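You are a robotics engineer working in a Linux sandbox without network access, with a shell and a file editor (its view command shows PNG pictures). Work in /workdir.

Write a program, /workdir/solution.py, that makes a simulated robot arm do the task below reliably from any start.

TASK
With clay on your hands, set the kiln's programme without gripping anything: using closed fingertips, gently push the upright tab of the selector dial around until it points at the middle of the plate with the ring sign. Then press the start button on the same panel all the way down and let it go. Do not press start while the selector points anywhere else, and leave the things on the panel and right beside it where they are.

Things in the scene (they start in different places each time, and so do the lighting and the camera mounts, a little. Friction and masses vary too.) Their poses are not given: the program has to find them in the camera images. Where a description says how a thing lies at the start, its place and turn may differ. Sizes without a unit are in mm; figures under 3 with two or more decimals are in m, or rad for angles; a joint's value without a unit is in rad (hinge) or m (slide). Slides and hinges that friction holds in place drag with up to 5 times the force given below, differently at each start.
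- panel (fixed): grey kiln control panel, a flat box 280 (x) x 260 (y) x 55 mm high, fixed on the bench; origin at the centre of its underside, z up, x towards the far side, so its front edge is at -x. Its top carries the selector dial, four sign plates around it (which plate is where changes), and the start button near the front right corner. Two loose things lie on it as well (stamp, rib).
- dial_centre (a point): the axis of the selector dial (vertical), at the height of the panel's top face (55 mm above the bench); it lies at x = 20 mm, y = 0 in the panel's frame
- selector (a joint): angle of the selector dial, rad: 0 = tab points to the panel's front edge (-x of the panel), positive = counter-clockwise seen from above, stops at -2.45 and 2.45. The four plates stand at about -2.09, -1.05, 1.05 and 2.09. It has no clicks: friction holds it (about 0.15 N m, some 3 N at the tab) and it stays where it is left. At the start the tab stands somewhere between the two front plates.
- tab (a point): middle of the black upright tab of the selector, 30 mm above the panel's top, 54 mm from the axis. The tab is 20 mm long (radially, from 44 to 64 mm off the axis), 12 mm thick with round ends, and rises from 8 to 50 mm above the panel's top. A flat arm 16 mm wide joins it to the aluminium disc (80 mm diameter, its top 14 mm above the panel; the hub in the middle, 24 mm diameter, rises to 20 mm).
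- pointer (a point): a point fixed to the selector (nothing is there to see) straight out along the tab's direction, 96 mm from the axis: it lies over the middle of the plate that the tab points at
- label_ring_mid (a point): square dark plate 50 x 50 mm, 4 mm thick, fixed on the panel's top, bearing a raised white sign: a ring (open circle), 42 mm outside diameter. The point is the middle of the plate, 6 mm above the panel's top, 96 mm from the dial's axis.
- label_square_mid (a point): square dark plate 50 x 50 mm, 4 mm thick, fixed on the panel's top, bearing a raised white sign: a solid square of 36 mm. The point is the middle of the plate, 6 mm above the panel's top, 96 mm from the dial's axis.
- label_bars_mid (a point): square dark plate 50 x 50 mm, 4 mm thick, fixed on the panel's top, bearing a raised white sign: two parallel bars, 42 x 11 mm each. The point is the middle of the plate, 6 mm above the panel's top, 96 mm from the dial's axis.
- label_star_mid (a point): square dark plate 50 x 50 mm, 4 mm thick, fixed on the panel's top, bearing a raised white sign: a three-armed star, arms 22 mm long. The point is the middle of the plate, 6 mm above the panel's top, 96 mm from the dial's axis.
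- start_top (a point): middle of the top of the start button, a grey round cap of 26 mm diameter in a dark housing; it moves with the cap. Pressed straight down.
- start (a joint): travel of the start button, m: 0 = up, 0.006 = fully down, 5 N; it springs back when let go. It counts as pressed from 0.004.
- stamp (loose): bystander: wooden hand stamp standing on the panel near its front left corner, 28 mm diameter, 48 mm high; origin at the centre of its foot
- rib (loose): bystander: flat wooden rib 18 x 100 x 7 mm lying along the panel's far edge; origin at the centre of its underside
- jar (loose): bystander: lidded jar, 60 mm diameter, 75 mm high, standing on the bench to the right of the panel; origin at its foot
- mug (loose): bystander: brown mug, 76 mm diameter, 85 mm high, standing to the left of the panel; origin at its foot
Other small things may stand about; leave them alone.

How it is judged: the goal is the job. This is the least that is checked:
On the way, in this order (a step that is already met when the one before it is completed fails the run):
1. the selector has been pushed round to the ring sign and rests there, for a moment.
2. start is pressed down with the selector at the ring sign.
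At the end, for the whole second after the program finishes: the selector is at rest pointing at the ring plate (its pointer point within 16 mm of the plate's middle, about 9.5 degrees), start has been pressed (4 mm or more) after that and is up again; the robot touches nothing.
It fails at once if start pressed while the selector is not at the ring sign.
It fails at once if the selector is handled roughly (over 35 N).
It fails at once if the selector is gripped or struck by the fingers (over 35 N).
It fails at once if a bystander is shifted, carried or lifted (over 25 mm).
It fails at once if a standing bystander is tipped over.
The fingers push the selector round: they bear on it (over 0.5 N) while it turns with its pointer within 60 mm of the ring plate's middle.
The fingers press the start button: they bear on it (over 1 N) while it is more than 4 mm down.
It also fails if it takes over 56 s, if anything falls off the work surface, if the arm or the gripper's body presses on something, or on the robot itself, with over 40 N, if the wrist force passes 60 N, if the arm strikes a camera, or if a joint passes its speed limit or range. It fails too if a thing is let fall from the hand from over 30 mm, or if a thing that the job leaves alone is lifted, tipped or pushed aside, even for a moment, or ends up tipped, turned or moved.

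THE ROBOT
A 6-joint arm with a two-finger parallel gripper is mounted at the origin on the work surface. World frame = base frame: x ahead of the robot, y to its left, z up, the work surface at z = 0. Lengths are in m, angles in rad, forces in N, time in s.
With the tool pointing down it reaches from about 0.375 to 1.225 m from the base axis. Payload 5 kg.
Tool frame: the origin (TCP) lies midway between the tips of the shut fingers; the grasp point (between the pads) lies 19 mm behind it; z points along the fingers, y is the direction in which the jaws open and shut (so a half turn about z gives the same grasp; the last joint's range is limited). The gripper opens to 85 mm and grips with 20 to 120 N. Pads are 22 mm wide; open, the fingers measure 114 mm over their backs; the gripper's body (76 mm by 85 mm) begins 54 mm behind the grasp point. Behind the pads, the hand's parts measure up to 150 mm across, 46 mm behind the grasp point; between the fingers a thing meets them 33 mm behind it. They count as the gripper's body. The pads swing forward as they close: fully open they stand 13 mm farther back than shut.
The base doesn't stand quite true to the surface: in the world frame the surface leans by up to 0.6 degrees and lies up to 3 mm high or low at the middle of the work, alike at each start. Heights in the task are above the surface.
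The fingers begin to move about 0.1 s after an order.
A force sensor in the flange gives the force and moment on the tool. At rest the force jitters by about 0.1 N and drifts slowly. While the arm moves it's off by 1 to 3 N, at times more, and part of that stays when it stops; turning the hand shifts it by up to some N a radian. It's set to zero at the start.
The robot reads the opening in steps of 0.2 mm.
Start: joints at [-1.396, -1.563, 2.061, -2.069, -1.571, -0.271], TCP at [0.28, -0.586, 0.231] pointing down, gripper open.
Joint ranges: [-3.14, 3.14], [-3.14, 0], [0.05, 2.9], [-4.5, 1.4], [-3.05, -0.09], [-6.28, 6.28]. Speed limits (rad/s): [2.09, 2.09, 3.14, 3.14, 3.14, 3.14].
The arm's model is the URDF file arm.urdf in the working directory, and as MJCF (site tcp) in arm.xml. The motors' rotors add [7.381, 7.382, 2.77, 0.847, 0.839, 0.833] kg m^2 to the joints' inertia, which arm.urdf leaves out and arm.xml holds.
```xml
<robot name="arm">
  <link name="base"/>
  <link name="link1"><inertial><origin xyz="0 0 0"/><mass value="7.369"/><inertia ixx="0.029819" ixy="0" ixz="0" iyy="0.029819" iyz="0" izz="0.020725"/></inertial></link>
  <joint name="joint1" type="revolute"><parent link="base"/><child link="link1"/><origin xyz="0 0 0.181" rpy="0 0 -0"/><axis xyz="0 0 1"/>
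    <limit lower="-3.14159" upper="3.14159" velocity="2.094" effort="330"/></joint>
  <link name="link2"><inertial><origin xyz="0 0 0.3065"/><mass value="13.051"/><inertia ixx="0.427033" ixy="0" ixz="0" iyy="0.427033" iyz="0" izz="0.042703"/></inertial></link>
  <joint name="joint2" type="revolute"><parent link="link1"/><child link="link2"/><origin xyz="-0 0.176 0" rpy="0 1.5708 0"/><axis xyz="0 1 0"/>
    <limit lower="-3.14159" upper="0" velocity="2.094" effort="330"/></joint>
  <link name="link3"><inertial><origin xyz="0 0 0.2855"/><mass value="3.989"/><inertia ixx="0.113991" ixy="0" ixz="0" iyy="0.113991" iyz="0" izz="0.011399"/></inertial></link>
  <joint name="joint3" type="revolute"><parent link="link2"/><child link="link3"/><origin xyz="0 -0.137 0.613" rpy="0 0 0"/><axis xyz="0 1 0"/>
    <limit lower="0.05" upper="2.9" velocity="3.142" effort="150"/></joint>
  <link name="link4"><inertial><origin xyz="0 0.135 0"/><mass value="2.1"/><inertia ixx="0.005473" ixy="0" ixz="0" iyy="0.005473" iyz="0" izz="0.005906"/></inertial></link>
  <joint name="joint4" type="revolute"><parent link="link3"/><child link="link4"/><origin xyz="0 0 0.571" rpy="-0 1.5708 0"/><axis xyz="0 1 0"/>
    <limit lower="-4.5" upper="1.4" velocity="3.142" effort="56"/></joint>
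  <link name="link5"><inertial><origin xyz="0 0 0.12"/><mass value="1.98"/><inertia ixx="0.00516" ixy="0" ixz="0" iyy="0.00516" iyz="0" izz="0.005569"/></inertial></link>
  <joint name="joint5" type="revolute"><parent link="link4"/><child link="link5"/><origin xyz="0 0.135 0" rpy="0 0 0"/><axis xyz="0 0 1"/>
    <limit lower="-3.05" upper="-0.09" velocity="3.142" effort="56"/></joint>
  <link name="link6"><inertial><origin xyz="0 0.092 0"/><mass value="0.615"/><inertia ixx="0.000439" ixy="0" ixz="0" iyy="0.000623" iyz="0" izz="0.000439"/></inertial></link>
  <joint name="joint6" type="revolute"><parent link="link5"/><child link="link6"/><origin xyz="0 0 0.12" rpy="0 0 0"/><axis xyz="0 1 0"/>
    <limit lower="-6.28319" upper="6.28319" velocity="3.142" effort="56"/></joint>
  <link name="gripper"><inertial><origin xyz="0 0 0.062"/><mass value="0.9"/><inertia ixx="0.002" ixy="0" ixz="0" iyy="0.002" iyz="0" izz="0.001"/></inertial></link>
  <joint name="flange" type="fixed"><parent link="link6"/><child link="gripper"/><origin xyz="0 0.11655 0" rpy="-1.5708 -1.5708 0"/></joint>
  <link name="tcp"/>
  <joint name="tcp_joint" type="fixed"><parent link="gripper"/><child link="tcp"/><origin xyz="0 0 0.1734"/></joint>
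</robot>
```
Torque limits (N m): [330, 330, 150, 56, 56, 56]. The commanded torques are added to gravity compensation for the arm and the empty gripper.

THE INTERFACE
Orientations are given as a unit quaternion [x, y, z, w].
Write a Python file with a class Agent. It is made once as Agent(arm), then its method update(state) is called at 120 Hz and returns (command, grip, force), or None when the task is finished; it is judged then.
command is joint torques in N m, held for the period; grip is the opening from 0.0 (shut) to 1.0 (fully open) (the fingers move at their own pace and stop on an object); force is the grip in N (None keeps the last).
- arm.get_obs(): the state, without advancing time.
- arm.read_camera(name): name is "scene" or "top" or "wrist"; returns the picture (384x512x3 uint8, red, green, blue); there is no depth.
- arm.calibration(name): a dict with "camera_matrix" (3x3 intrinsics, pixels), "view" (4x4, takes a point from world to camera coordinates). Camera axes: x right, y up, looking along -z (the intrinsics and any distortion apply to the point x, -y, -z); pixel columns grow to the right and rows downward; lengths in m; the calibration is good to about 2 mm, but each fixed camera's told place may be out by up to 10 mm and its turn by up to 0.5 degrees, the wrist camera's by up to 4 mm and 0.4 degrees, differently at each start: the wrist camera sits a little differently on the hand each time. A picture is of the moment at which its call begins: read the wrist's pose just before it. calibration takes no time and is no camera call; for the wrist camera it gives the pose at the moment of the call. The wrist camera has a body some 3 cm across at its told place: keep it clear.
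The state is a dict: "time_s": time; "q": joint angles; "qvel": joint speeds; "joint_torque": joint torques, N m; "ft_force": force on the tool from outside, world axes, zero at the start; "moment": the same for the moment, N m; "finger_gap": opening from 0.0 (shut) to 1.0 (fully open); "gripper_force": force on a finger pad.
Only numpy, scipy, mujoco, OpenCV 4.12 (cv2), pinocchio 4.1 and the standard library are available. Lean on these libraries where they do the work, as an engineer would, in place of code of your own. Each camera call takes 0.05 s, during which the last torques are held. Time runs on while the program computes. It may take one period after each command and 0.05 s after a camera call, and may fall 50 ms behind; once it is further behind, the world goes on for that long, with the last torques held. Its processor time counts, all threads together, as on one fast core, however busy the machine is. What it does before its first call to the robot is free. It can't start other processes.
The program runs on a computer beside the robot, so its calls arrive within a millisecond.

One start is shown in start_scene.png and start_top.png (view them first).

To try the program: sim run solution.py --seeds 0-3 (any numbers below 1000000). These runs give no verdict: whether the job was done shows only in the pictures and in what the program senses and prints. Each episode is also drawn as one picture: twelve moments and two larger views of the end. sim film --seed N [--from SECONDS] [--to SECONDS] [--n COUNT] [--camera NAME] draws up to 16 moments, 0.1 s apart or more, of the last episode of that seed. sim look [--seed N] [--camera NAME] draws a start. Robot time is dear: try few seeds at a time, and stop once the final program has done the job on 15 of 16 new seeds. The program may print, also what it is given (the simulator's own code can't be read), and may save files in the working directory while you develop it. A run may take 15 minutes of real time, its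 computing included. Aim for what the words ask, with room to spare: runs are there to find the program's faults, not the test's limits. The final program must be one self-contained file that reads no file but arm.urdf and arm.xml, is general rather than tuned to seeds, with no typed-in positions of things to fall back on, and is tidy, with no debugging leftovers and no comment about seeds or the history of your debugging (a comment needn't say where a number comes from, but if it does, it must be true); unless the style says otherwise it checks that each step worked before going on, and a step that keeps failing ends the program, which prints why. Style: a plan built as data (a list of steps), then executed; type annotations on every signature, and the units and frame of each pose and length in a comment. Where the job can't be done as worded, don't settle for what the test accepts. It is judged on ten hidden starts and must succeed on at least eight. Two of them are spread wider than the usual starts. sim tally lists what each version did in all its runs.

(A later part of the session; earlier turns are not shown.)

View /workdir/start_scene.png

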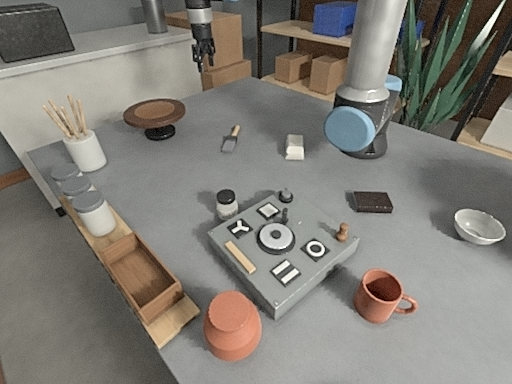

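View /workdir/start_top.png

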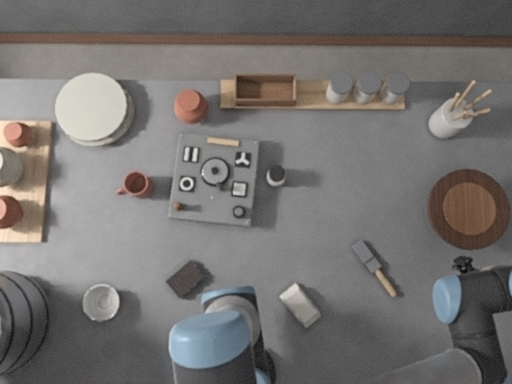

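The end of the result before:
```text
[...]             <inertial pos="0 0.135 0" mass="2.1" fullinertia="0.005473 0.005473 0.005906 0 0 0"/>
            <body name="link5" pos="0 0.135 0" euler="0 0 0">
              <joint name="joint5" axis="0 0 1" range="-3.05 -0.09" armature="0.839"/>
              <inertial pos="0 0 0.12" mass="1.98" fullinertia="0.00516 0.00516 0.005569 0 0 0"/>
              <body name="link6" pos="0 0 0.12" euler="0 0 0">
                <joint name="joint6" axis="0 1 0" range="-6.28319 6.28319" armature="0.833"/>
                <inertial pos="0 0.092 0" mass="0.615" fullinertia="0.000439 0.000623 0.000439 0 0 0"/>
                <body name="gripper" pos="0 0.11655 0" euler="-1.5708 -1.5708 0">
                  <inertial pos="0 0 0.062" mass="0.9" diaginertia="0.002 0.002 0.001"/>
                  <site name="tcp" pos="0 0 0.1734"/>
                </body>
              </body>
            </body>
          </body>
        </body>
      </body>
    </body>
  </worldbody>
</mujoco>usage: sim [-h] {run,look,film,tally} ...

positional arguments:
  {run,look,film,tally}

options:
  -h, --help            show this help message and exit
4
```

```bash
cd /workdir; for c in run look film tally; do sim $c --help; done; sim look --seed 1; sim look --seed 1 --camera wrist; ls pics; python3 -c "import sys;print(sys.version)"
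```

```text
usage: sim run [-h] [--seeds SEEDS] [--film] program

positional arguments:
  program

options:
  -h, --help     show this help message and exit
  --seeds SEEDS
  --film
usage: sim look [-h] [--seed SEED] [--camera CAMERA]

options:
  -h, --help       show this help message and exit
  --seed SEED
  --camera CAMERA
usage: sim film [-h] [--seed SEED] [--from START] [--to STOP] [--n N]
                [--camera CAMERA]

options:
  -h, --help       show this help message and exit
  --seed SEED
  --from START
  --to STOP
  --n N
  --camera CAMERA
usage: sim tally [-h] [program]

positional arguments:
  program

options:
  -h, --help  show this help message and exit
picture: /workdir/pics/look_1.png
picture: /workdir/pics/look_2.png
look_1.png
look_2.png
3.13.15 (main, Aug  5 2026, 12:25:43) [GCC 15.3.0]
```

View /workdir/pics/look_1.png

View /workdir/pics/look_2.png

```bash
cd /workdir; for s in 2 3 4 5 6 7 8 9 10 11 12 13; do sim look --seed $s --camera top; done; python3 -c "
import cv2,numpy as np
ims=[cv2.imread(f'pics/look_{i}.png') for i in range(3,15)]
print(ims[0].shape)
cv2.imwrite('m.png',np.vstack([np.hstack(ims[i:i+3]) for i in range(0,12,3)]))"
```

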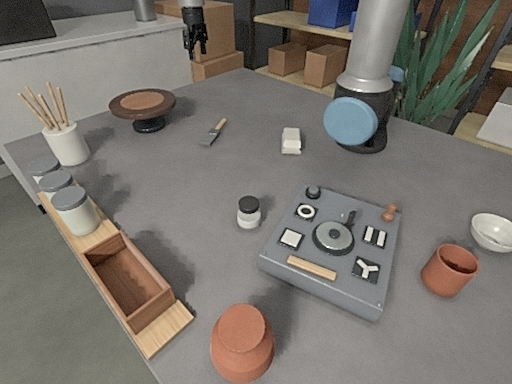

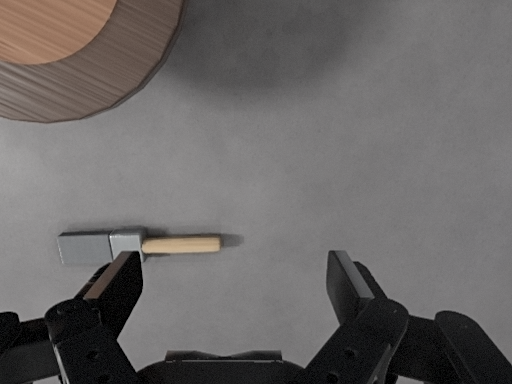

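```text
picture: /workdir/pics/look_3.png
picture: /workdir/pics/look_4.png
picture: /workdir/pics/look_5.png
picture: /workdir/pics/look_6.png
picture: /workdir/pics/look_7.png
picture: /workdir/pics/look_8.png
picture: /workdir/pics/look_9.png
picture: /workdir/pics/look_10.png
picture: /workdir/pics/look_11.png
picture: /workdir/pics/look_12.png
picture: /workdir/pics/look_13.png
picture: /workdir/pics/look_14.png
(384, 512, 3)
```

View /workdir/m.png

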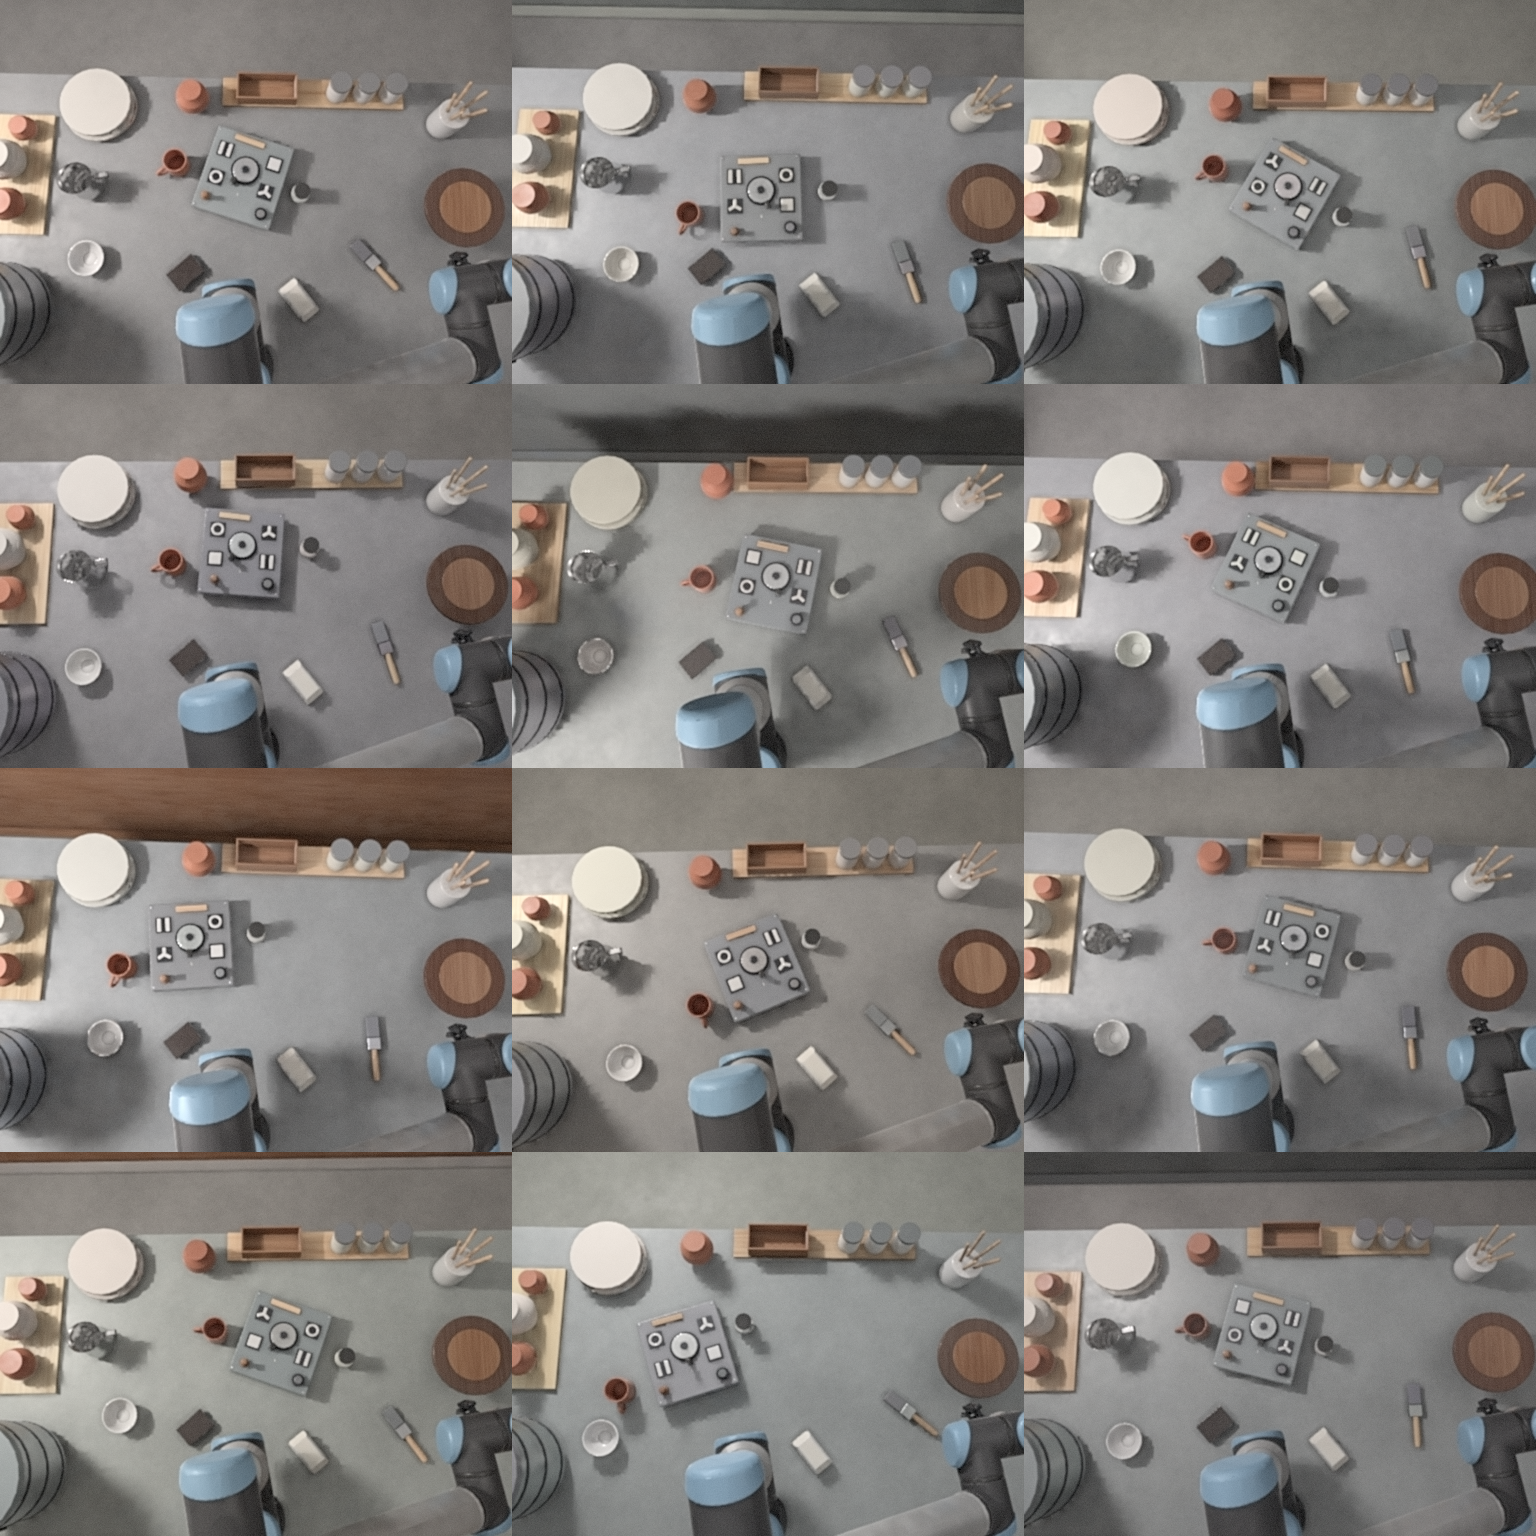

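```bash
cd /workdir; mkdir -p dev; cat > dev/probe0.py <<'E'
import numpy as np, pickle, time
class Agent:
    def __init__(s, arm):
        s.arm=arm
    def update(s, st):
        np.set_printoptions(precision=4,suppress=True)
        print(st)
        d={}
        for n in ('top','scene','wrist'):
            c=s.arm.calibration(n); print(n,c, np.linalg.inv(c['view']))
        import mujoco
        m=mujoco.MjModel.from_xml_path('arm.xml'); D=mujoco.MjData(m); D.qpos[:]=st['q']; mujoco.mj_forward(m,D)
        T=np.eye(4);T[:3,:3]=D.site_xmat[0].reshape(3,3);T[:3,3]=D.site_xpos[0];print(T); print(np.linalg.inv(T)@np.linalg.inv(c['view']))
        d={n:(s.arm.read_camera(n),s.arm.calibration(n)) for n in ('top','scene','wrist')}
        pickle.dump(d,open(f'dev/p0_{time.time():.3f}.pkl','wb'))
        return None
E
sim run dev/probe0.py --seeds 0; ls dev
```

```text
seed 0: ran (1.66 s, 0.21 s of it while the program computed)
  peaks (forces smoothed over 0.04 s; joint_speed as a share of its limit): {'wrist_N': 0.38, 'joint_speed': 0.0}
  printed:
    {'time_s': 0.0, 'q': array([-1.396 , -1.5629,  2.062 , -2.0685, -1.5708, -0.271 ]), 'qvel': array([ 0.0016, -0.0009, -0.0033, -0.0014, -0.0027, -0.0001]), 'joint_torque': array([  0.1876, -42.7822, -41.2474,  -4.107 ,  -0.0071,   0.0051]), 'ft_force': array([0., 0., 0.]), 'moment': array([-0.0001, -0.0009,  0.0005]), 'gripper_force': 0.0, 'finger_gap': 1.0004683840749415}
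    top {'camera_matrix': array([[468.1973,   0.    , 265.7866],
           [  0.    , 468.1973, 188.1692],
           [  0.    ,   0.    ,   1.    ]]), 'view': array([[-0.0102, -0.9999,  0.0082, -0.0577],
           [ 0.9832, -0.0085,  0.1825, -0.562 ],
           [-0.1824,  0.0099,  0.9832, -1.4334],
           [ 0.    ,  0.    ,  0.    ,  1.    ]])} [[-0.0102  0.9832 -0.1824  0.2904]
     [-0.9999 -0.0085  0.0099 -0.0482]
     [ 0.0082  0.1825  0.9832  1.5123]
     [ 0.      0.      0.      1.    ]]
    scene {'camera_matrix': array([[272.4854,   0.    , 254.9697],
           [  0.    , 272.4854, 188.9271],
           [  0.    ,   0.    ,   1.    ]]), 'view': array([[-0.7205,  0.6934,  0.0031,  0.4219],
           [-0.4639, -0.4854,  0.7411,  0.1726],
           [ 0.5154,  0.5325,  0.6714, -1.0656],
           [ 0.    ,  0.    ,  0.    ,  1.    ]])} [[-0.7205 -0.4639  0.5154  0.9333]
     [ 0.6934 -0.4854  0.5325  0.3587]
     [ 0.0031  0.7411  0.6714  0.5862]
     [ 0.      0.      0.      1.    ]]
    wrist {'camera_matrix': array([[315.3093,   0.    , 248.7559],
           [  0.    , 315.3093, 190.8657],
           [  0.    ,   0.    ,   1.    ]]), 'view': array([[-0.9023, -0.4311,  0.    , -0.0048],
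           [ 0.412 , -0.8624, -0.2942, -0.5832],
           [ 0.1268, -0.2654,  0.9558, -0.5695],
           [ 0.    ,  0.    ,  0.    ,  1.    ]])} [[-0.9023  0.412   0.1268  0.3082]
     [-0.4311 -0.8624 -0.2654 -0.6562]
     [ 0.     -0.2942  0.9558  0.3727]
     [ 0.      0.      0.      1.    ]]
    [[ 0.4312 -0.9023 -0.0003  0.2802]
     [-0.9023 -0.4312  0.0014 -0.586 ]
     [-0.0014 -0.0004 -1.      0.2305]
     [ 0.      0.      0.      1.    ]]
    [[-0.0001  0.9562  0.2929  0.0753]
     [ 1.      0.0002 -0.0003  0.005 ]
     [-0.0004  0.2929 -0.9562 -0.1423]
     [ 0.      0.      0.      1.    ]]
1 run
p0_1799216576.237.pkl
probe0.py
```

```bash
cd /workdir; python3 -c "
import cv2,numpy as np
a=cv2.imread('start_top.png')[120:240,150:290];b=cv2.imread('start_scene.png')[180:320,195:375]
cv2.imwrite('m.png',np.hstack([cv2.resize(a,(817,700),interpolation=cv2.INTER_CUBIC),cv2.resize(b,(900,700),interpolation=cv2.INTER_CUBIC)]))"
```

View /workdir/m.png

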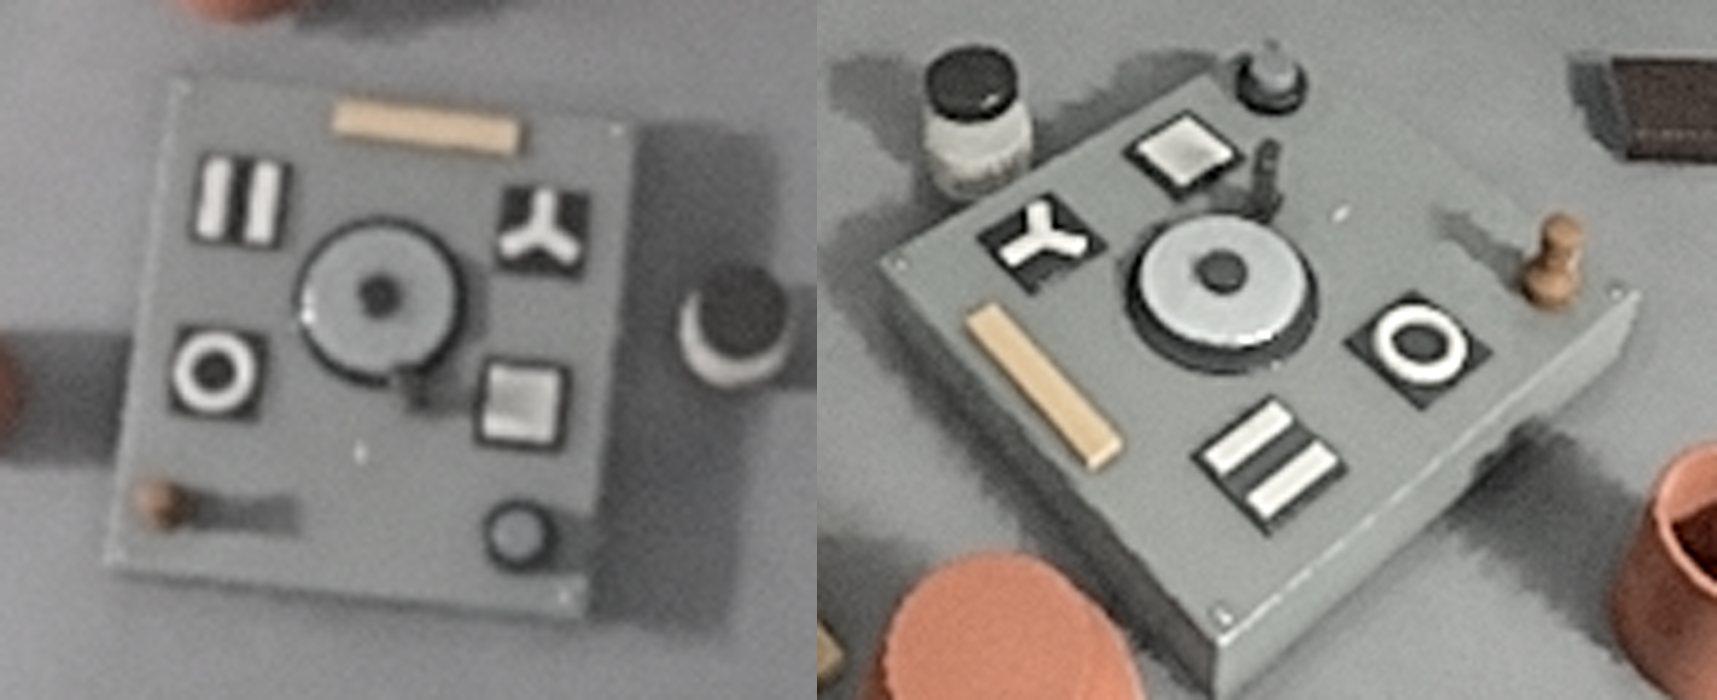

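```bash
cd /workdir; cat > dev/base.py <<'E'
from __future__ import annotations
import numpy as np, cv2, mujoco
from dataclasses import dataclass
from scipy.spatial.transform import Rotation
cv2.setNumThreads(1)
DT=1/120
@dataclass
class Shot:
    image: np.ndarray
    K: np.ndarray
    view: np.ndarray
    def project(s,p):
        c=p@s.view[:3,:3].T+s.view[:3,3]
        h=(c*[1,-1,-1])@s.K.T
        return h[...,:2]/h[...,2:]
    def rectify(s,centre,yaw,half,res,img=None):
        n=int(round(half/res)); c,si=np.cos(yaw),np.sin(yaw)
        ex=np.array([c,si,0])*res; ey=np.array([-si,c,0])*res
        M=np.zeros((4,3)); M[:3,0]=ex;M[:3,1]=ey;M[:3,2]=centre-n*ex-n*ey;M[3,2]=1
        H=s.K@np.diag([1,-1,-1])@s.view[:3]@M
        return cv2.warpPerspective(s.image if img is None else img,H,(2*n+1,2*n+1),flags=cv2.INTER_LINEAR|cv2.WARP_INVERSE_MAP,borderMode=cv2.BORDER_REPLICATE)
ANG=np.array([-2.09,-1.05,1.05,2.09])
def templ(yaw,res):
    n=int(.125/res); k=3
    a=(np.arange((2*n+1)*k)-((2*n+1)*k-1)/2)*res/k
    X,Y=np.meshgrid(a,a); x=np.cos(yaw)*X+np.sin(yaw)*Y; y=-np.sin(yaw)*X+np.cos(yaw)*Y
    r=np.hypot(x,y); t=np.zeros(x.shape,np.float32)
    t[r<.046]=-1;t[r<.04]=.4;t[r<.012]=-1
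    for g in ANG:
        d=np.maximum(abs(x+.096*np.cos(g)),abs(y+.096*np.sin(g)))
        t[d<.025]=-.8;t[d<.018]=.6
    return cv2.GaussianBlur(cv2.resize(t,None,fx=1/k,fy=1/k,interpolation=cv2.INTER_AREA),(0,0),.7)
YAWS=np.radians(np.arange(-72,73,6)); RES=.004
TS=[templ(y,RES) for y in YAWS]
def coarse(shot):
    c=np.array([.7,0,.062]); half=.7
    g=cv2.cvtColor(shot.rectify(c,0,half,RES),cv2.COLOR_RGB2GRAY).astype(np.float32)
    g=g-cv2.GaussianBlur(g,(0,0),8)
    best=[]
    for y,t in zip(YAWS,TS):
        _,v,_,l=cv2.minMaxLoc(cv2.matchTemplate(g,t,cv2.TM_CCOEFF_NORMED))
        best.append((v,y,c[:2]+(np.array(l)+t.shape[0]//2-g.shape[0]//2)*RES))
    return max(best,key=lambda b:b[0]),best
def down(yaw):
    c,s=np.cos(yaw),np.sin(yaw)
    return np.array([[c,s,0],[s,-c,0],[0,0,-1.]])
class Rob:
    def __init__(s):
        s.m=mujoco.MjModel.from_xml_path('arm.xml'); s.d=mujoco.MjData(s.m)
    def fk(s,q):
        s.d.qpos[:]=q; mujoco.mj_kinematics(s.m,s.d); mujoco.mj_comPos(s.m,s.d)
        J=np.zeros((6,6)); mujoco.mj_jacSite(s.m,s.d,J[:3],J[3:],0)
        return s.d.site_xpos[0].copy(),s.d.site_xmat[0].reshape(3,3).copy(),J
    def ik(s,p,R,q):
        for _ in range(3):
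            p0,R0,J=s.fk(q)
            q=q+np.linalg.solve(J,np.r_[p-p0,Rotation.from_matrix(R@R0.T).as_rotvec()])
        return q
    def idyn(s,q,v,a):
        s.m.opt.gravity[:]=0; s.m.opt.disableflags|=mujoco.mjtDisableBit.mjDSBL_CONSTRAINT
        s.d.qpos[:]=q;s.d.qvel[:]=v;s.d.qacc[:]=a; mujoco.mj_inverse(s.m,s.d); return s.d.qfrc_inverse.copy()
E
cat > dev/t1.py <<'E'
import sys;sys.path.insert(0,'dev')
from base import *
import pickle,glob,time
d=pickle.load(open(glob.glob('dev/p0*')[0],'rb')); c=d['top'][1]
for im in [d['top'][0]]+[cv2.imread(f'pics/look_{i}.png')[...,::-1].copy() for i in range(3,15)]:
    t=time.time(); b,al=coarse(Shot(im,c['camera_matrix'],c['view']))
    print(b, max([a[0] for a in al if np.linalg.norm(a[2]-b[2])>.03]+[0]),time.time()-t)
E
python3 dev/t1.py
```

```text
(0.5122373700141907, np.float64(-0.20943951023931956), array([ 0.54 , -0.072])) 0.25721976161003113 0.0844569206237793
(0.5201250910758972, np.float64(-0.3141592653589793), array([0.62 , 0.004])) 0.2745625674724579 0.08031415939331055
(0.524236798286438, np.float64(0.0), array([ 0.556, -0.008])) 0.24011185765266418 0.0794076919555664
(0.5284589529037476, np.float64(-0.5235987755982988), array([ 0.568, -0.056])) 0.25736069679260254 0.08176136016845703
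(0.5463415384292603, np.float64(-0.10471975511965978), array([0.648, 0.012])) 0.23781216144561768 0.08046364784240723
(0.5832749605178833, np.float64(-0.20943951023931956), array([ 0.548, -0.056])) 0.2397189736366272 0.08292078971862793
(0.5059756636619568, np.float64(-0.4188790204786391), array([0.6  , 0.008])) 0.22053170204162598 0.07963180541992188
(0.44627800583839417, np.float64(0.10471975511965978), array([0.624, 0.18 ])) 0.26552534103393555 0.08263230323791504
(0.5111674070358276, np.float64(0.4188790204786391), array([0.548, 0.012])) 0.2546238899230957 0.07891106605529785
(0.5304291248321533, np.float64(-0.3141592653589793), array([ 0.62 , -0.076])) 0.2632988393306732 0.08035659790039062
(0.5119349956512451, np.float64(-0.3141592653589793), array([ 0.576, -0.116])) 0.24122467637062073 0.07922053337097168
(0.5597828030586243, np.float64(0.3141592653589793), array([0.544, 0.232])) 0.2710992693901062 0.0807642936706543
(0.5311320424079895, np.float64(-0.20943951023931956), array([0.604, 0.02 ])) 0.22234101593494415 0.08167481422424316
```

```bash
cd /workdir; cat dev/base.py > dev/probe1.py; cat >> dev/probe1.py <<'E'
import pickle,time
class Agent:
    def __init__(s,arm):
        s.arm=arm; s.r=Rob(); s.g=s.run(); s.q=None; s.I=np.zeros(6); s.log=[]
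    def shot(s,n):
        c=s.arm.calibration(n); return Shot(s.arm.read_camera(n),c['camera_matrix'],c['view'])
    def move(s,p,yaw,T):
        p0,y0=s.p,s.yaw; t0=s.st['time_s']
        while True:
            u=min(1,(s.st['time_s']-t0)/T); k=u**3*(10-15*u+6*u*u)
            s.p=p0+(p-p0)*k; s.yaw=y0+(yaw-y0)*k
            yield
            if u>=1: break
    def wait(s,T):
        t0=s.st['time_s']
        while s.st['time_s']-t0<T: yield
    def run(s):
        top=s.shot('top'); (v,yaw,c),_=coarse(top); print(v,yaw,c)
        out={'top':vars(top),'scene':vars(s.shot('scene')),'c':c,'yaw':yaw,'w':[],'q':[]}
        yield
        yield from s.move(s.p+[0,0,.07],s.yaw,.7)
        for i,a in enumerate([-np.pi/2,0,np.pi/2,np.pi]):
            y=yaw+a; p=np.r_[c-.025*np.array([np.cos(y),np.sin(y)])-.02*np.array([np.cos(yaw),np.sin(yaw)]),.215]
            yield from s.move(p,y,2.5 if i==0 else 1.5)
            yield from s.wait(.4)
            print(s.st['time_s'],(s.r.fk(s.st['q'])[0]-p)*1e3,s.st['ft_force'],s.st['finger_gap'])
            out['w'].append(vars(s.shot('wrist'))); out['q'].append(s.st['q'])
            yield
        out['log']=np.array(s.log)
        pickle.dump(out,open(f'dev/p1_{time.time():.3f}.pkl','wb'))
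    def update(s,st):
        s.st=st
        if s.q is None:
            s.q=st['q'].copy(); s.v=np.zeros(6); s.p,R,_=s.r.fk(s.q); s.yaw=np.arctan2(R[1,0],R[0,0]); s.q=s.r.ik(s.p,down(s.yaw),s.q)
        try: next(s.g)
        except StopIteration: return None
        st=s.arm.get_obs()
        q=s.r.ik(s.p,down(s.yaw),s.q); v=(q-s.q)/DT; a=np.clip((v-s.v)/DT,-10,10); s.q,s.v=q,v
        e=q-st['q']; s.I+=e*DT; w=28
        tau=s.r.idyn(st['q'],st['qvel'],a+w*w*e+1.6*w*(v-st['qvel'])+w*w*5*s.I)
        s.log.append(np.r_[st['time_s'],e,v,tau,st['ft_force'],st['qvel'],(s.r.fk(st['q'])[0]-s.p)])
        return tau,0.,20.
E
sim run dev/probe1.py --seeds 0-2; ls dev
```

```text
seed 0: ran (11.01 s)
  peaks (forces smoothed over 0.04 s; joint_speed as a share of its limit): {'wrist_N': 1.6, 'joint_speed': 0.65}
  printed:
    0.5125321745872498 -0.20943951023931956 [ 0.54  -0.072]
    3.7333 [-0.01137973 -0.01301801 -0.00924453] [ 2.16565071 -1.70858056 -0.35680251] 0.0
    5.7083 [-0.02084592  0.03061993 -0.04230972] [-4.15976007 -1.40479345 -0.06488574] 0.0
    7.6833 [ 0.00139046 -0.00810878  0.04902057] [-4.34906392 -6.87517116 -0.04267072] 0.0
    9.65 [0.01491716 0.00124935 0.00312552] [ 1.8508616  -8.34176029  0.10615307] 0.0
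seed 1: ran (11.01 s)
  peaks (forces smoothed over 0.04 s; joint_speed as a share of its limit): {'wrist_N': 2.53, 'joint_speed': 0.72}
  printed:
    0.5078796744346619 0.3141592653589793 [0.52  0.208]
    3.7333 [0.03943165 0.0116364  0.02406738] [ 0.02370399  0.15439119 -0.28105337] 0.0
    5.7083 [ 2.70469509e-05  3.95030433e-02 -9.61989240e-03] [1.23209943 5.31921668 0.77669777] 0.0
    7.6833 [0.02897853 0.02302772 0.00911462] [-3.90502157  5.34375019  0.25519557] 0.0
    9.65 [-0.00715294  0.03103828 -0.00442735] [-4.28264046  0.66080207  0.5638821 ] 0.0
seed 2: ran (11.01 s)
  peaks (forces smoothed over 0.04 s; joint_speed as a share of its limit): {'wrist_N': 2.02, 'joint_speed': 0.65}
  printed:
    0.5020114779472351 -0.3141592653589793 [0.624 0.008]
    3.7333 [-0.00630286 -0.02390143 -0.00440288] [-0.30063545 -1.64298178  0.56920352] 0.0
    5.7083 [-0.02884527  0.01857117 -0.03188477] [0.23136666 0.42698833 0.81778322] 0.0
    7.6833 [-0.00431043 -0.01982598  0.01637118] [-2.22701697  1.41250154 -0.00730731] 0.0
    9.65 [0.00848776 0.01136027 0.01706238] [-2.52363211e+00 -7.64612750e-01  1.73282240e-03] 0.0
seed 0 drawn, picture: /workdir/pics/film_4_0.png
seed 1 drawn, picture: /workdir/pics/film_4_1.png
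seed 2 drawn, picture: /workdir/pics/film_4_2.png
3 run
base.py
p0_1799216576.237.pkl
p1_1799216671.477.pkl
p1_1799216671.769.pkl
p1_1799216671.805.pkl
probe0.py
probe1.py
t1.py
```

```bash
cd /workdir; cat > dev/t2.py <<'E'
import sys;sys.path.insert(0,'dev')
from base import *
import pickle,glob
R=[];Q=[]
for f in sorted(glob.glob('dev/p1*')):
    d=pickle.load(open(f,'rb')); L=d['log']; print(np.abs(L[:,-3:]).max(0)*1e3, np.abs(L[:,13:19]).max(0))
    R.append(np.hstack([w['image'] for w in d['w']]))
    Q.append(np.hstack([Shot(**w).rectify(np.r_[d['c'],.061],d['yaw'],.16,.000667) for w in d['w']]))
cv2.imwrite('m.png',np.vstack(R)[...,::-1]);cv2.imwrite('m2.png',np.vstack(Q)[...,::-1])
E
python3 dev/t2.py
```

View /workdir/m.png

View /workdir/m2.png

View /workdir/pics/film_4_1.png

```text
[0.34378407 0.20041172 0.44869499] [30.63057204 17.73240506  8.65526614  1.511872    0.4575119   6.3833695 ]
[0.17602194 0.21793738 0.35759873] [43.98365899 34.03249143  9.1092046   1.49077787  0.47169627  6.36401629]
[0.22975222 0.15170574 0.20959329] [24.73662378 14.36697134  8.87121064  1.54843489  0.78911586  6.43485255]
```

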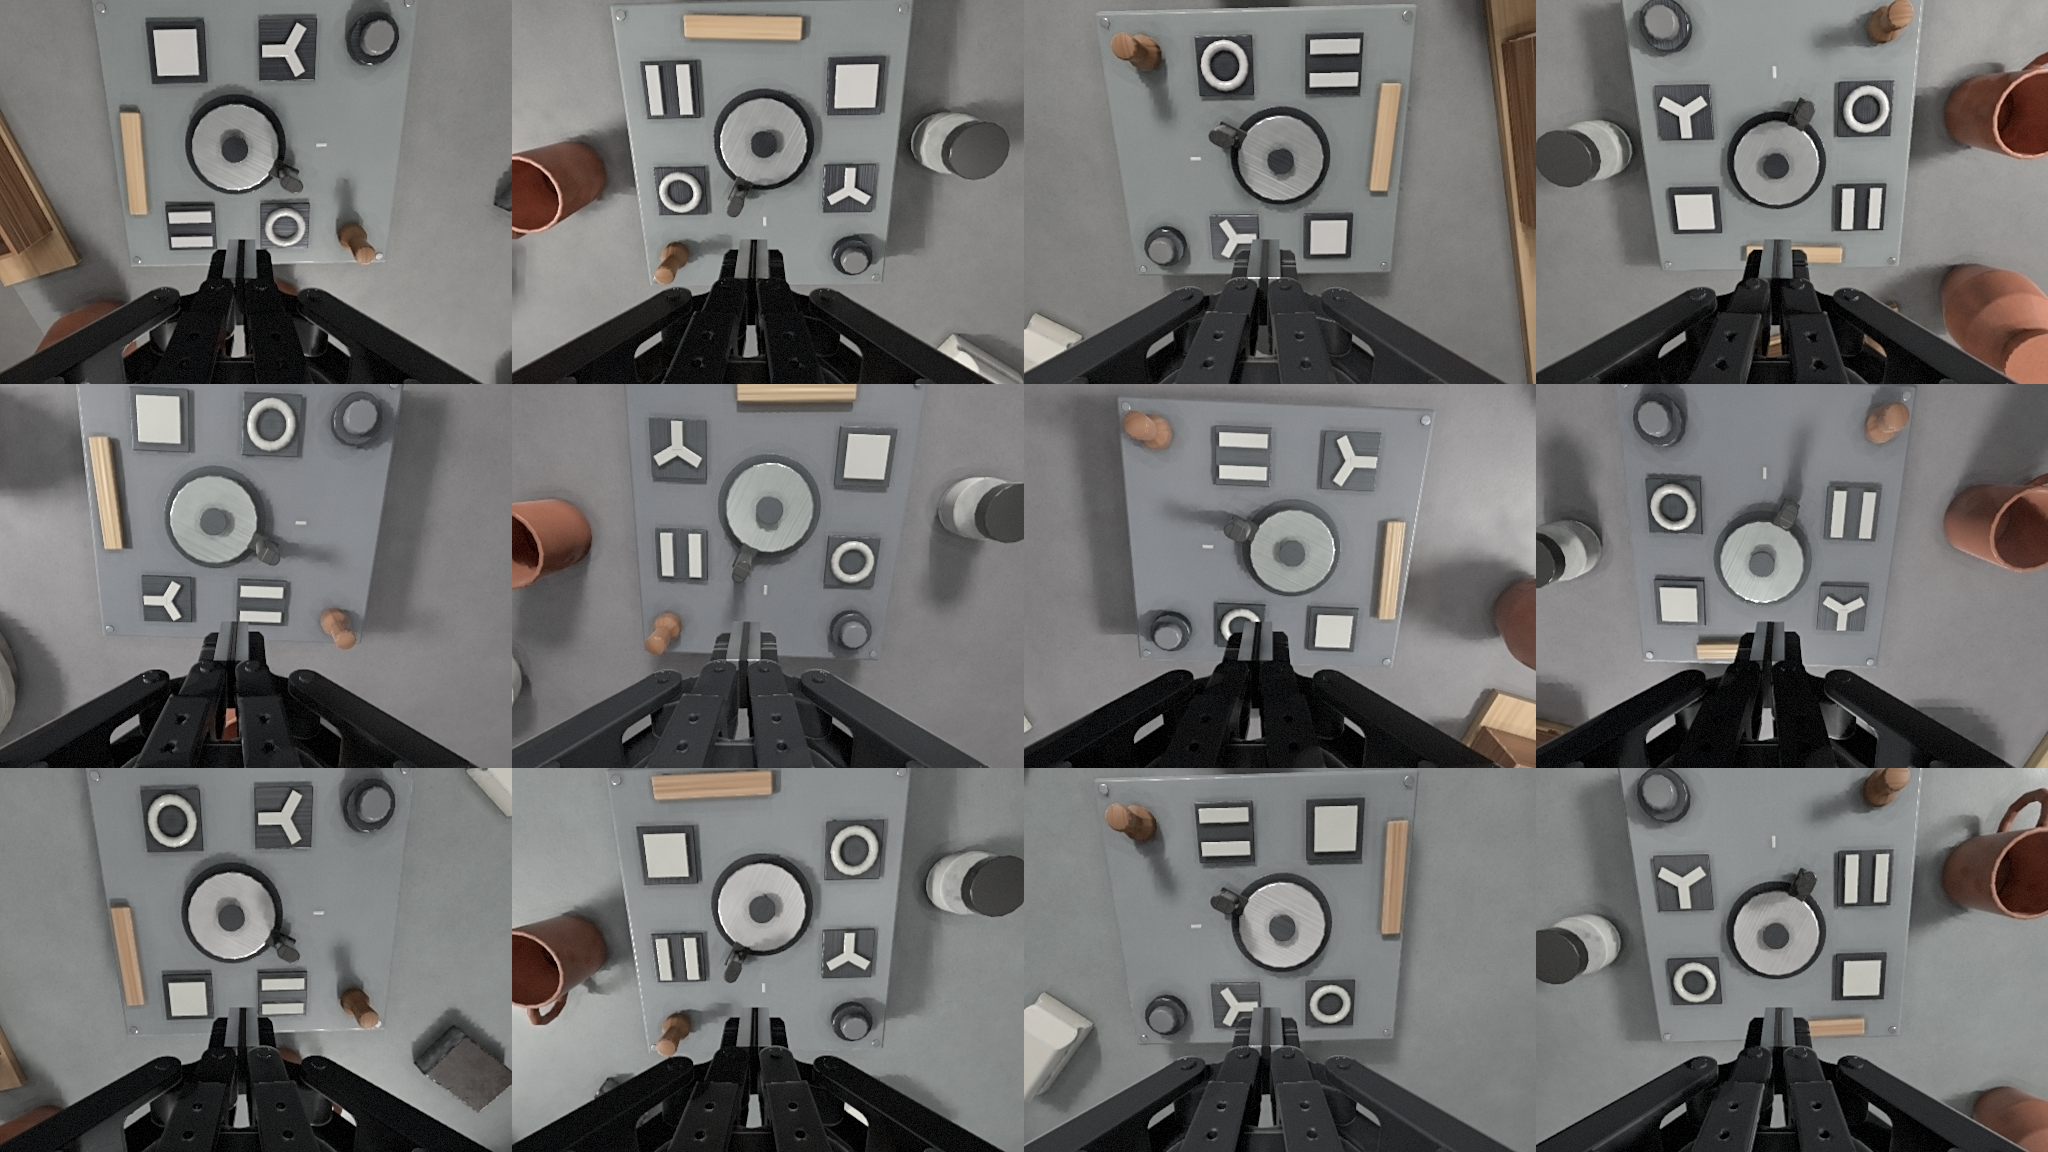

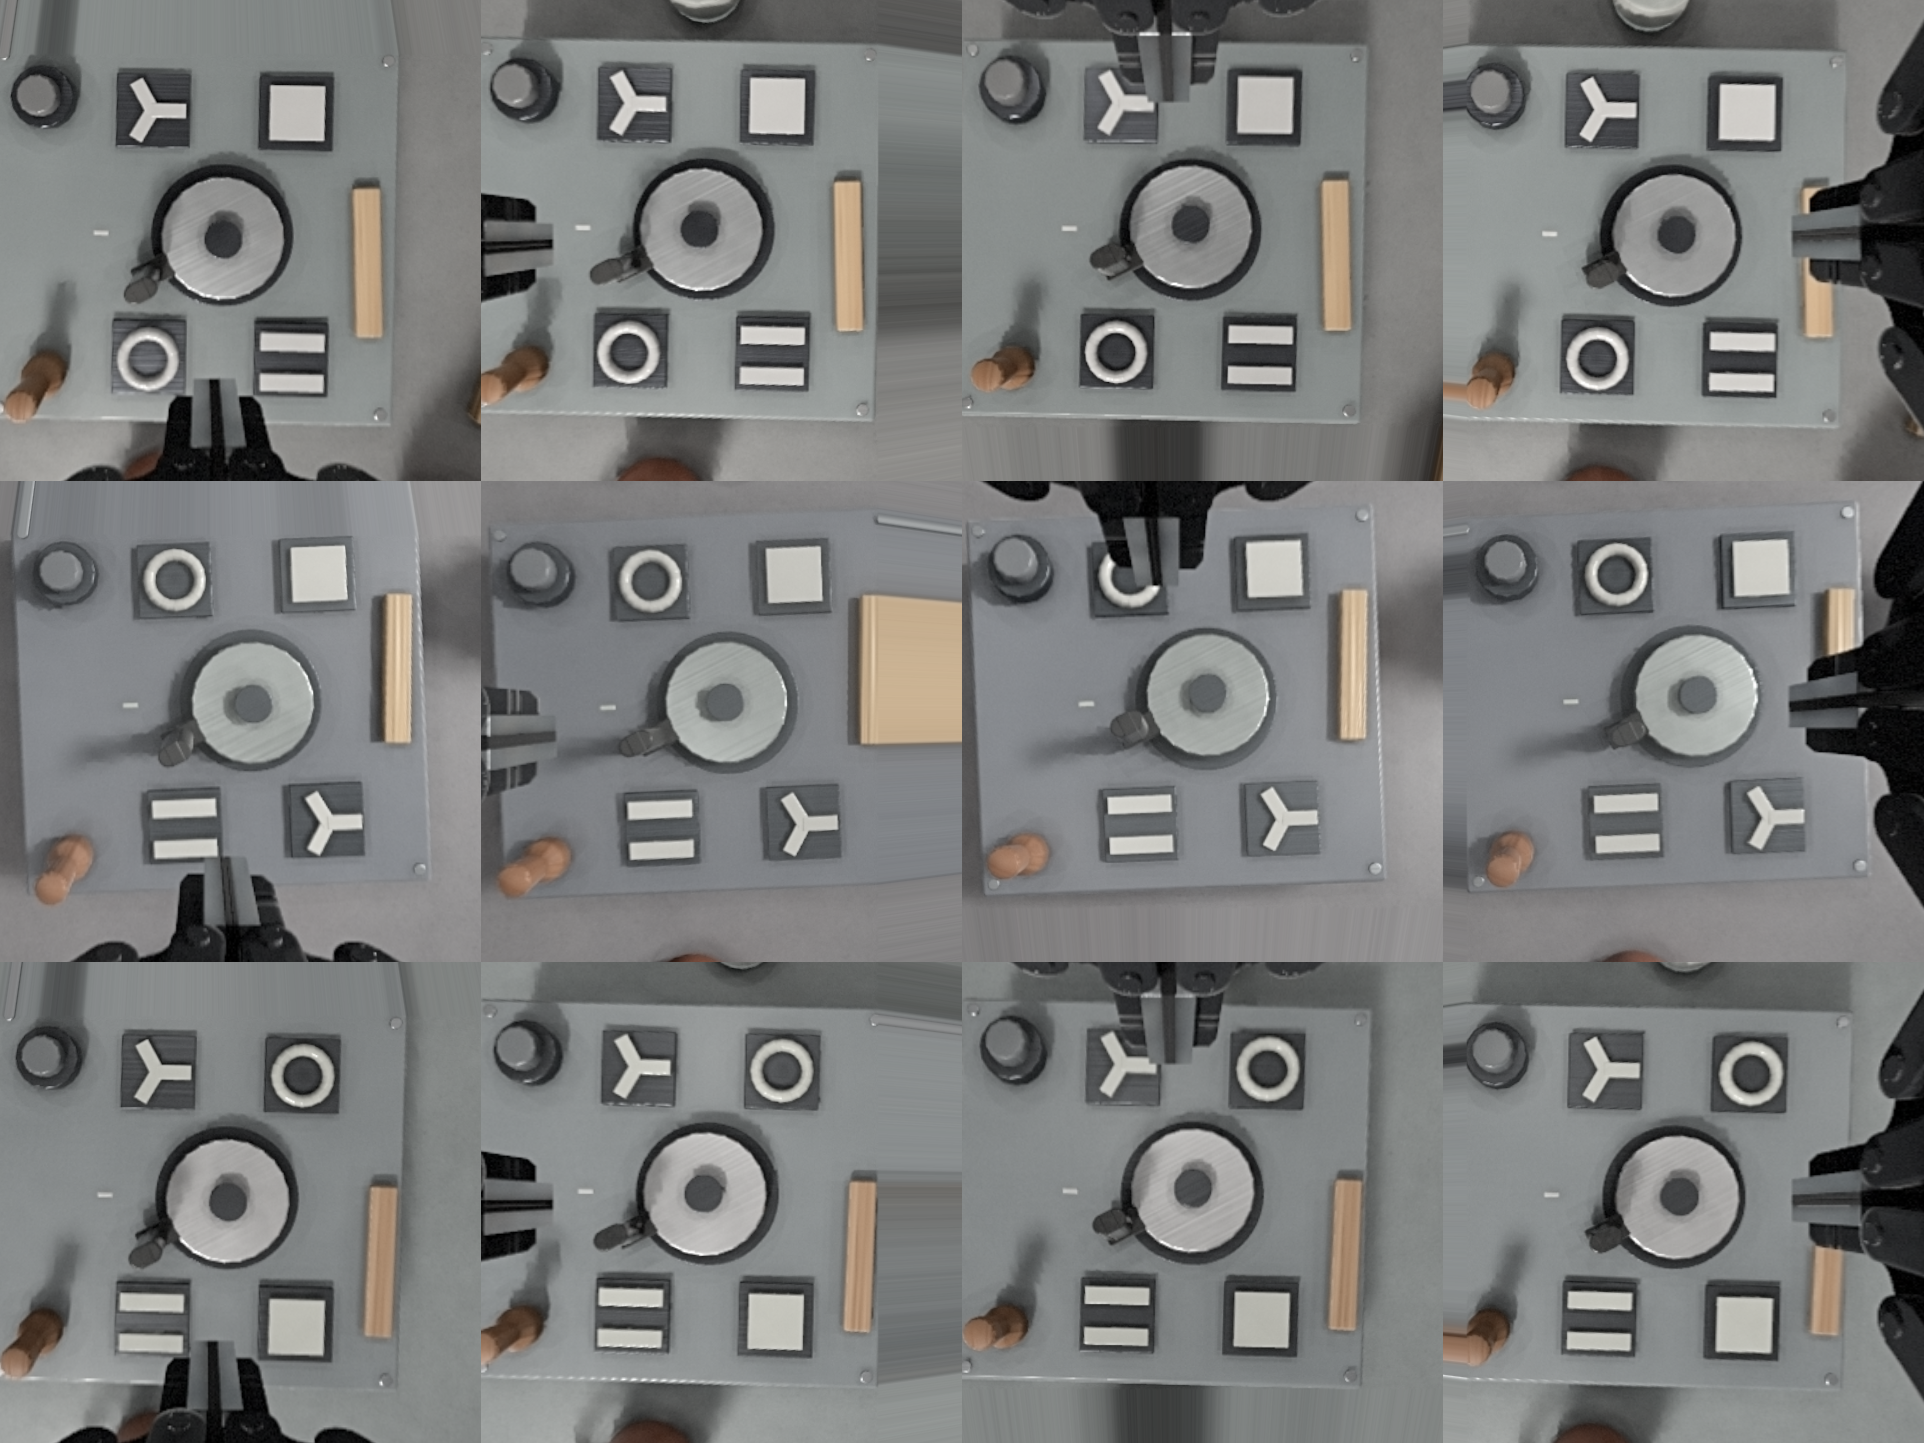

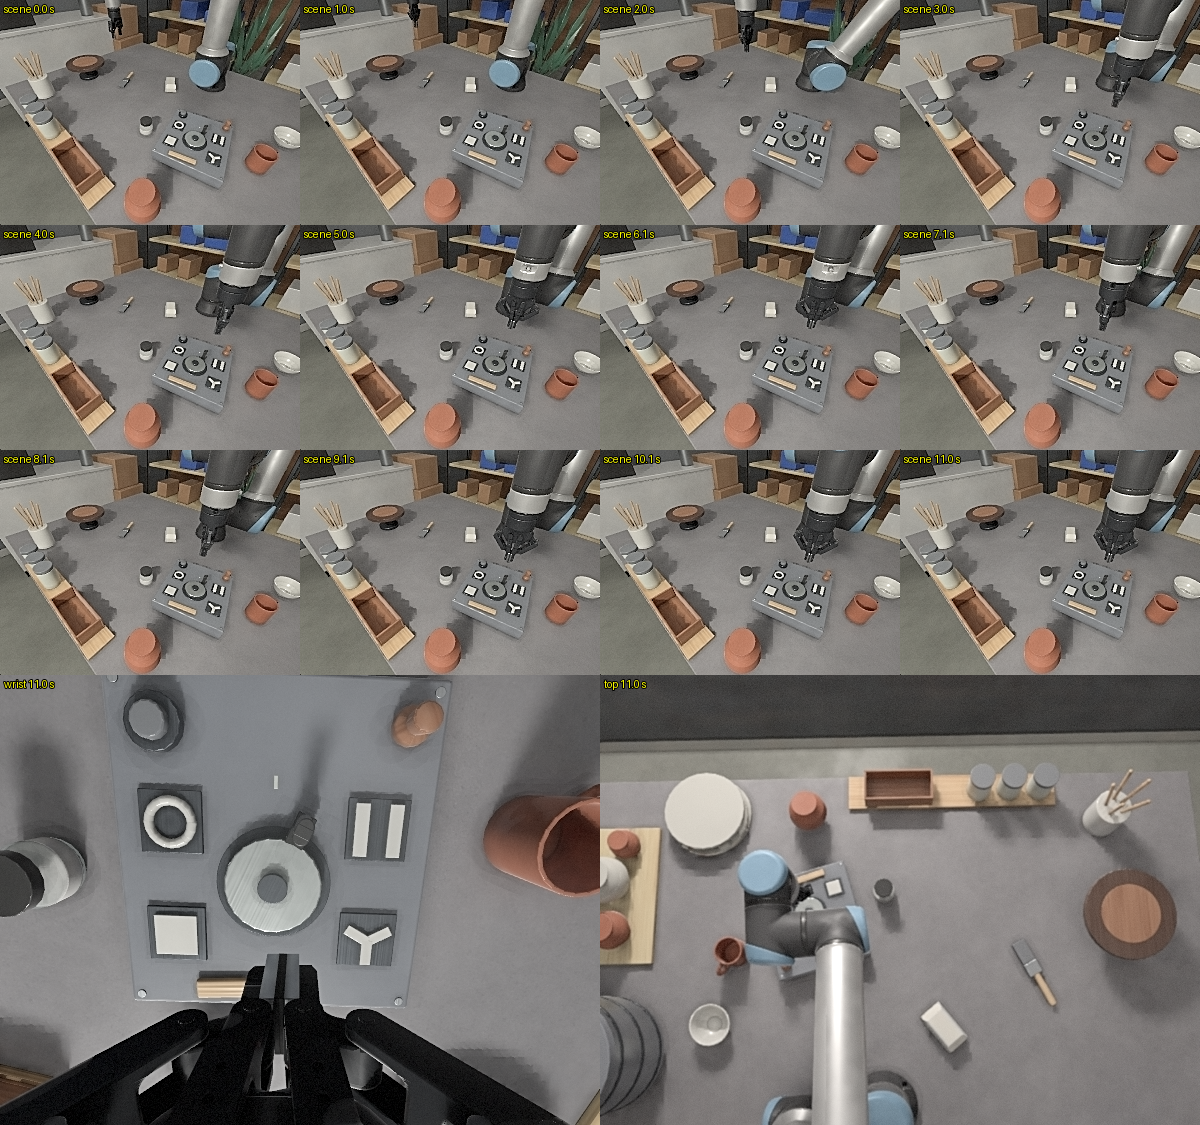

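```bash
cd /workdir; cat > dev/t3.py <<'E'
import sys;sys.path.insert(0,'dev')
from base import *
import pickle,glob
R=[]
for f in sorted(glob.glob('dev/p1*')):
    d=pickle.load(open(f,'rb')); y=d['yaw']; Rz=Rotation.from_euler('z',y).as_matrix()
    row=[]
    for w in d['w']:
        s=Shot(**w)
        for p in ([-.06,.03,.03],[-.125,-.1,.015]):
            u=s.project(np.r_[d['c'],.055]+Rz@p)
            row.append(cv2.resize(cv2.getRectSubPix(s.image,(80,80),tuple(map(float,np.clip(u,0,[511,383])))),(250,250),interpolation=cv2.INTER_CUBIC))
    R.append(np.hstack(row))
cv2.imwrite('m.png',(255*(np.vstack(R)[...,::-1]/255)**.7).astype('uint8'))
E
python3 dev/t3.py
```

View /workdir/m.png

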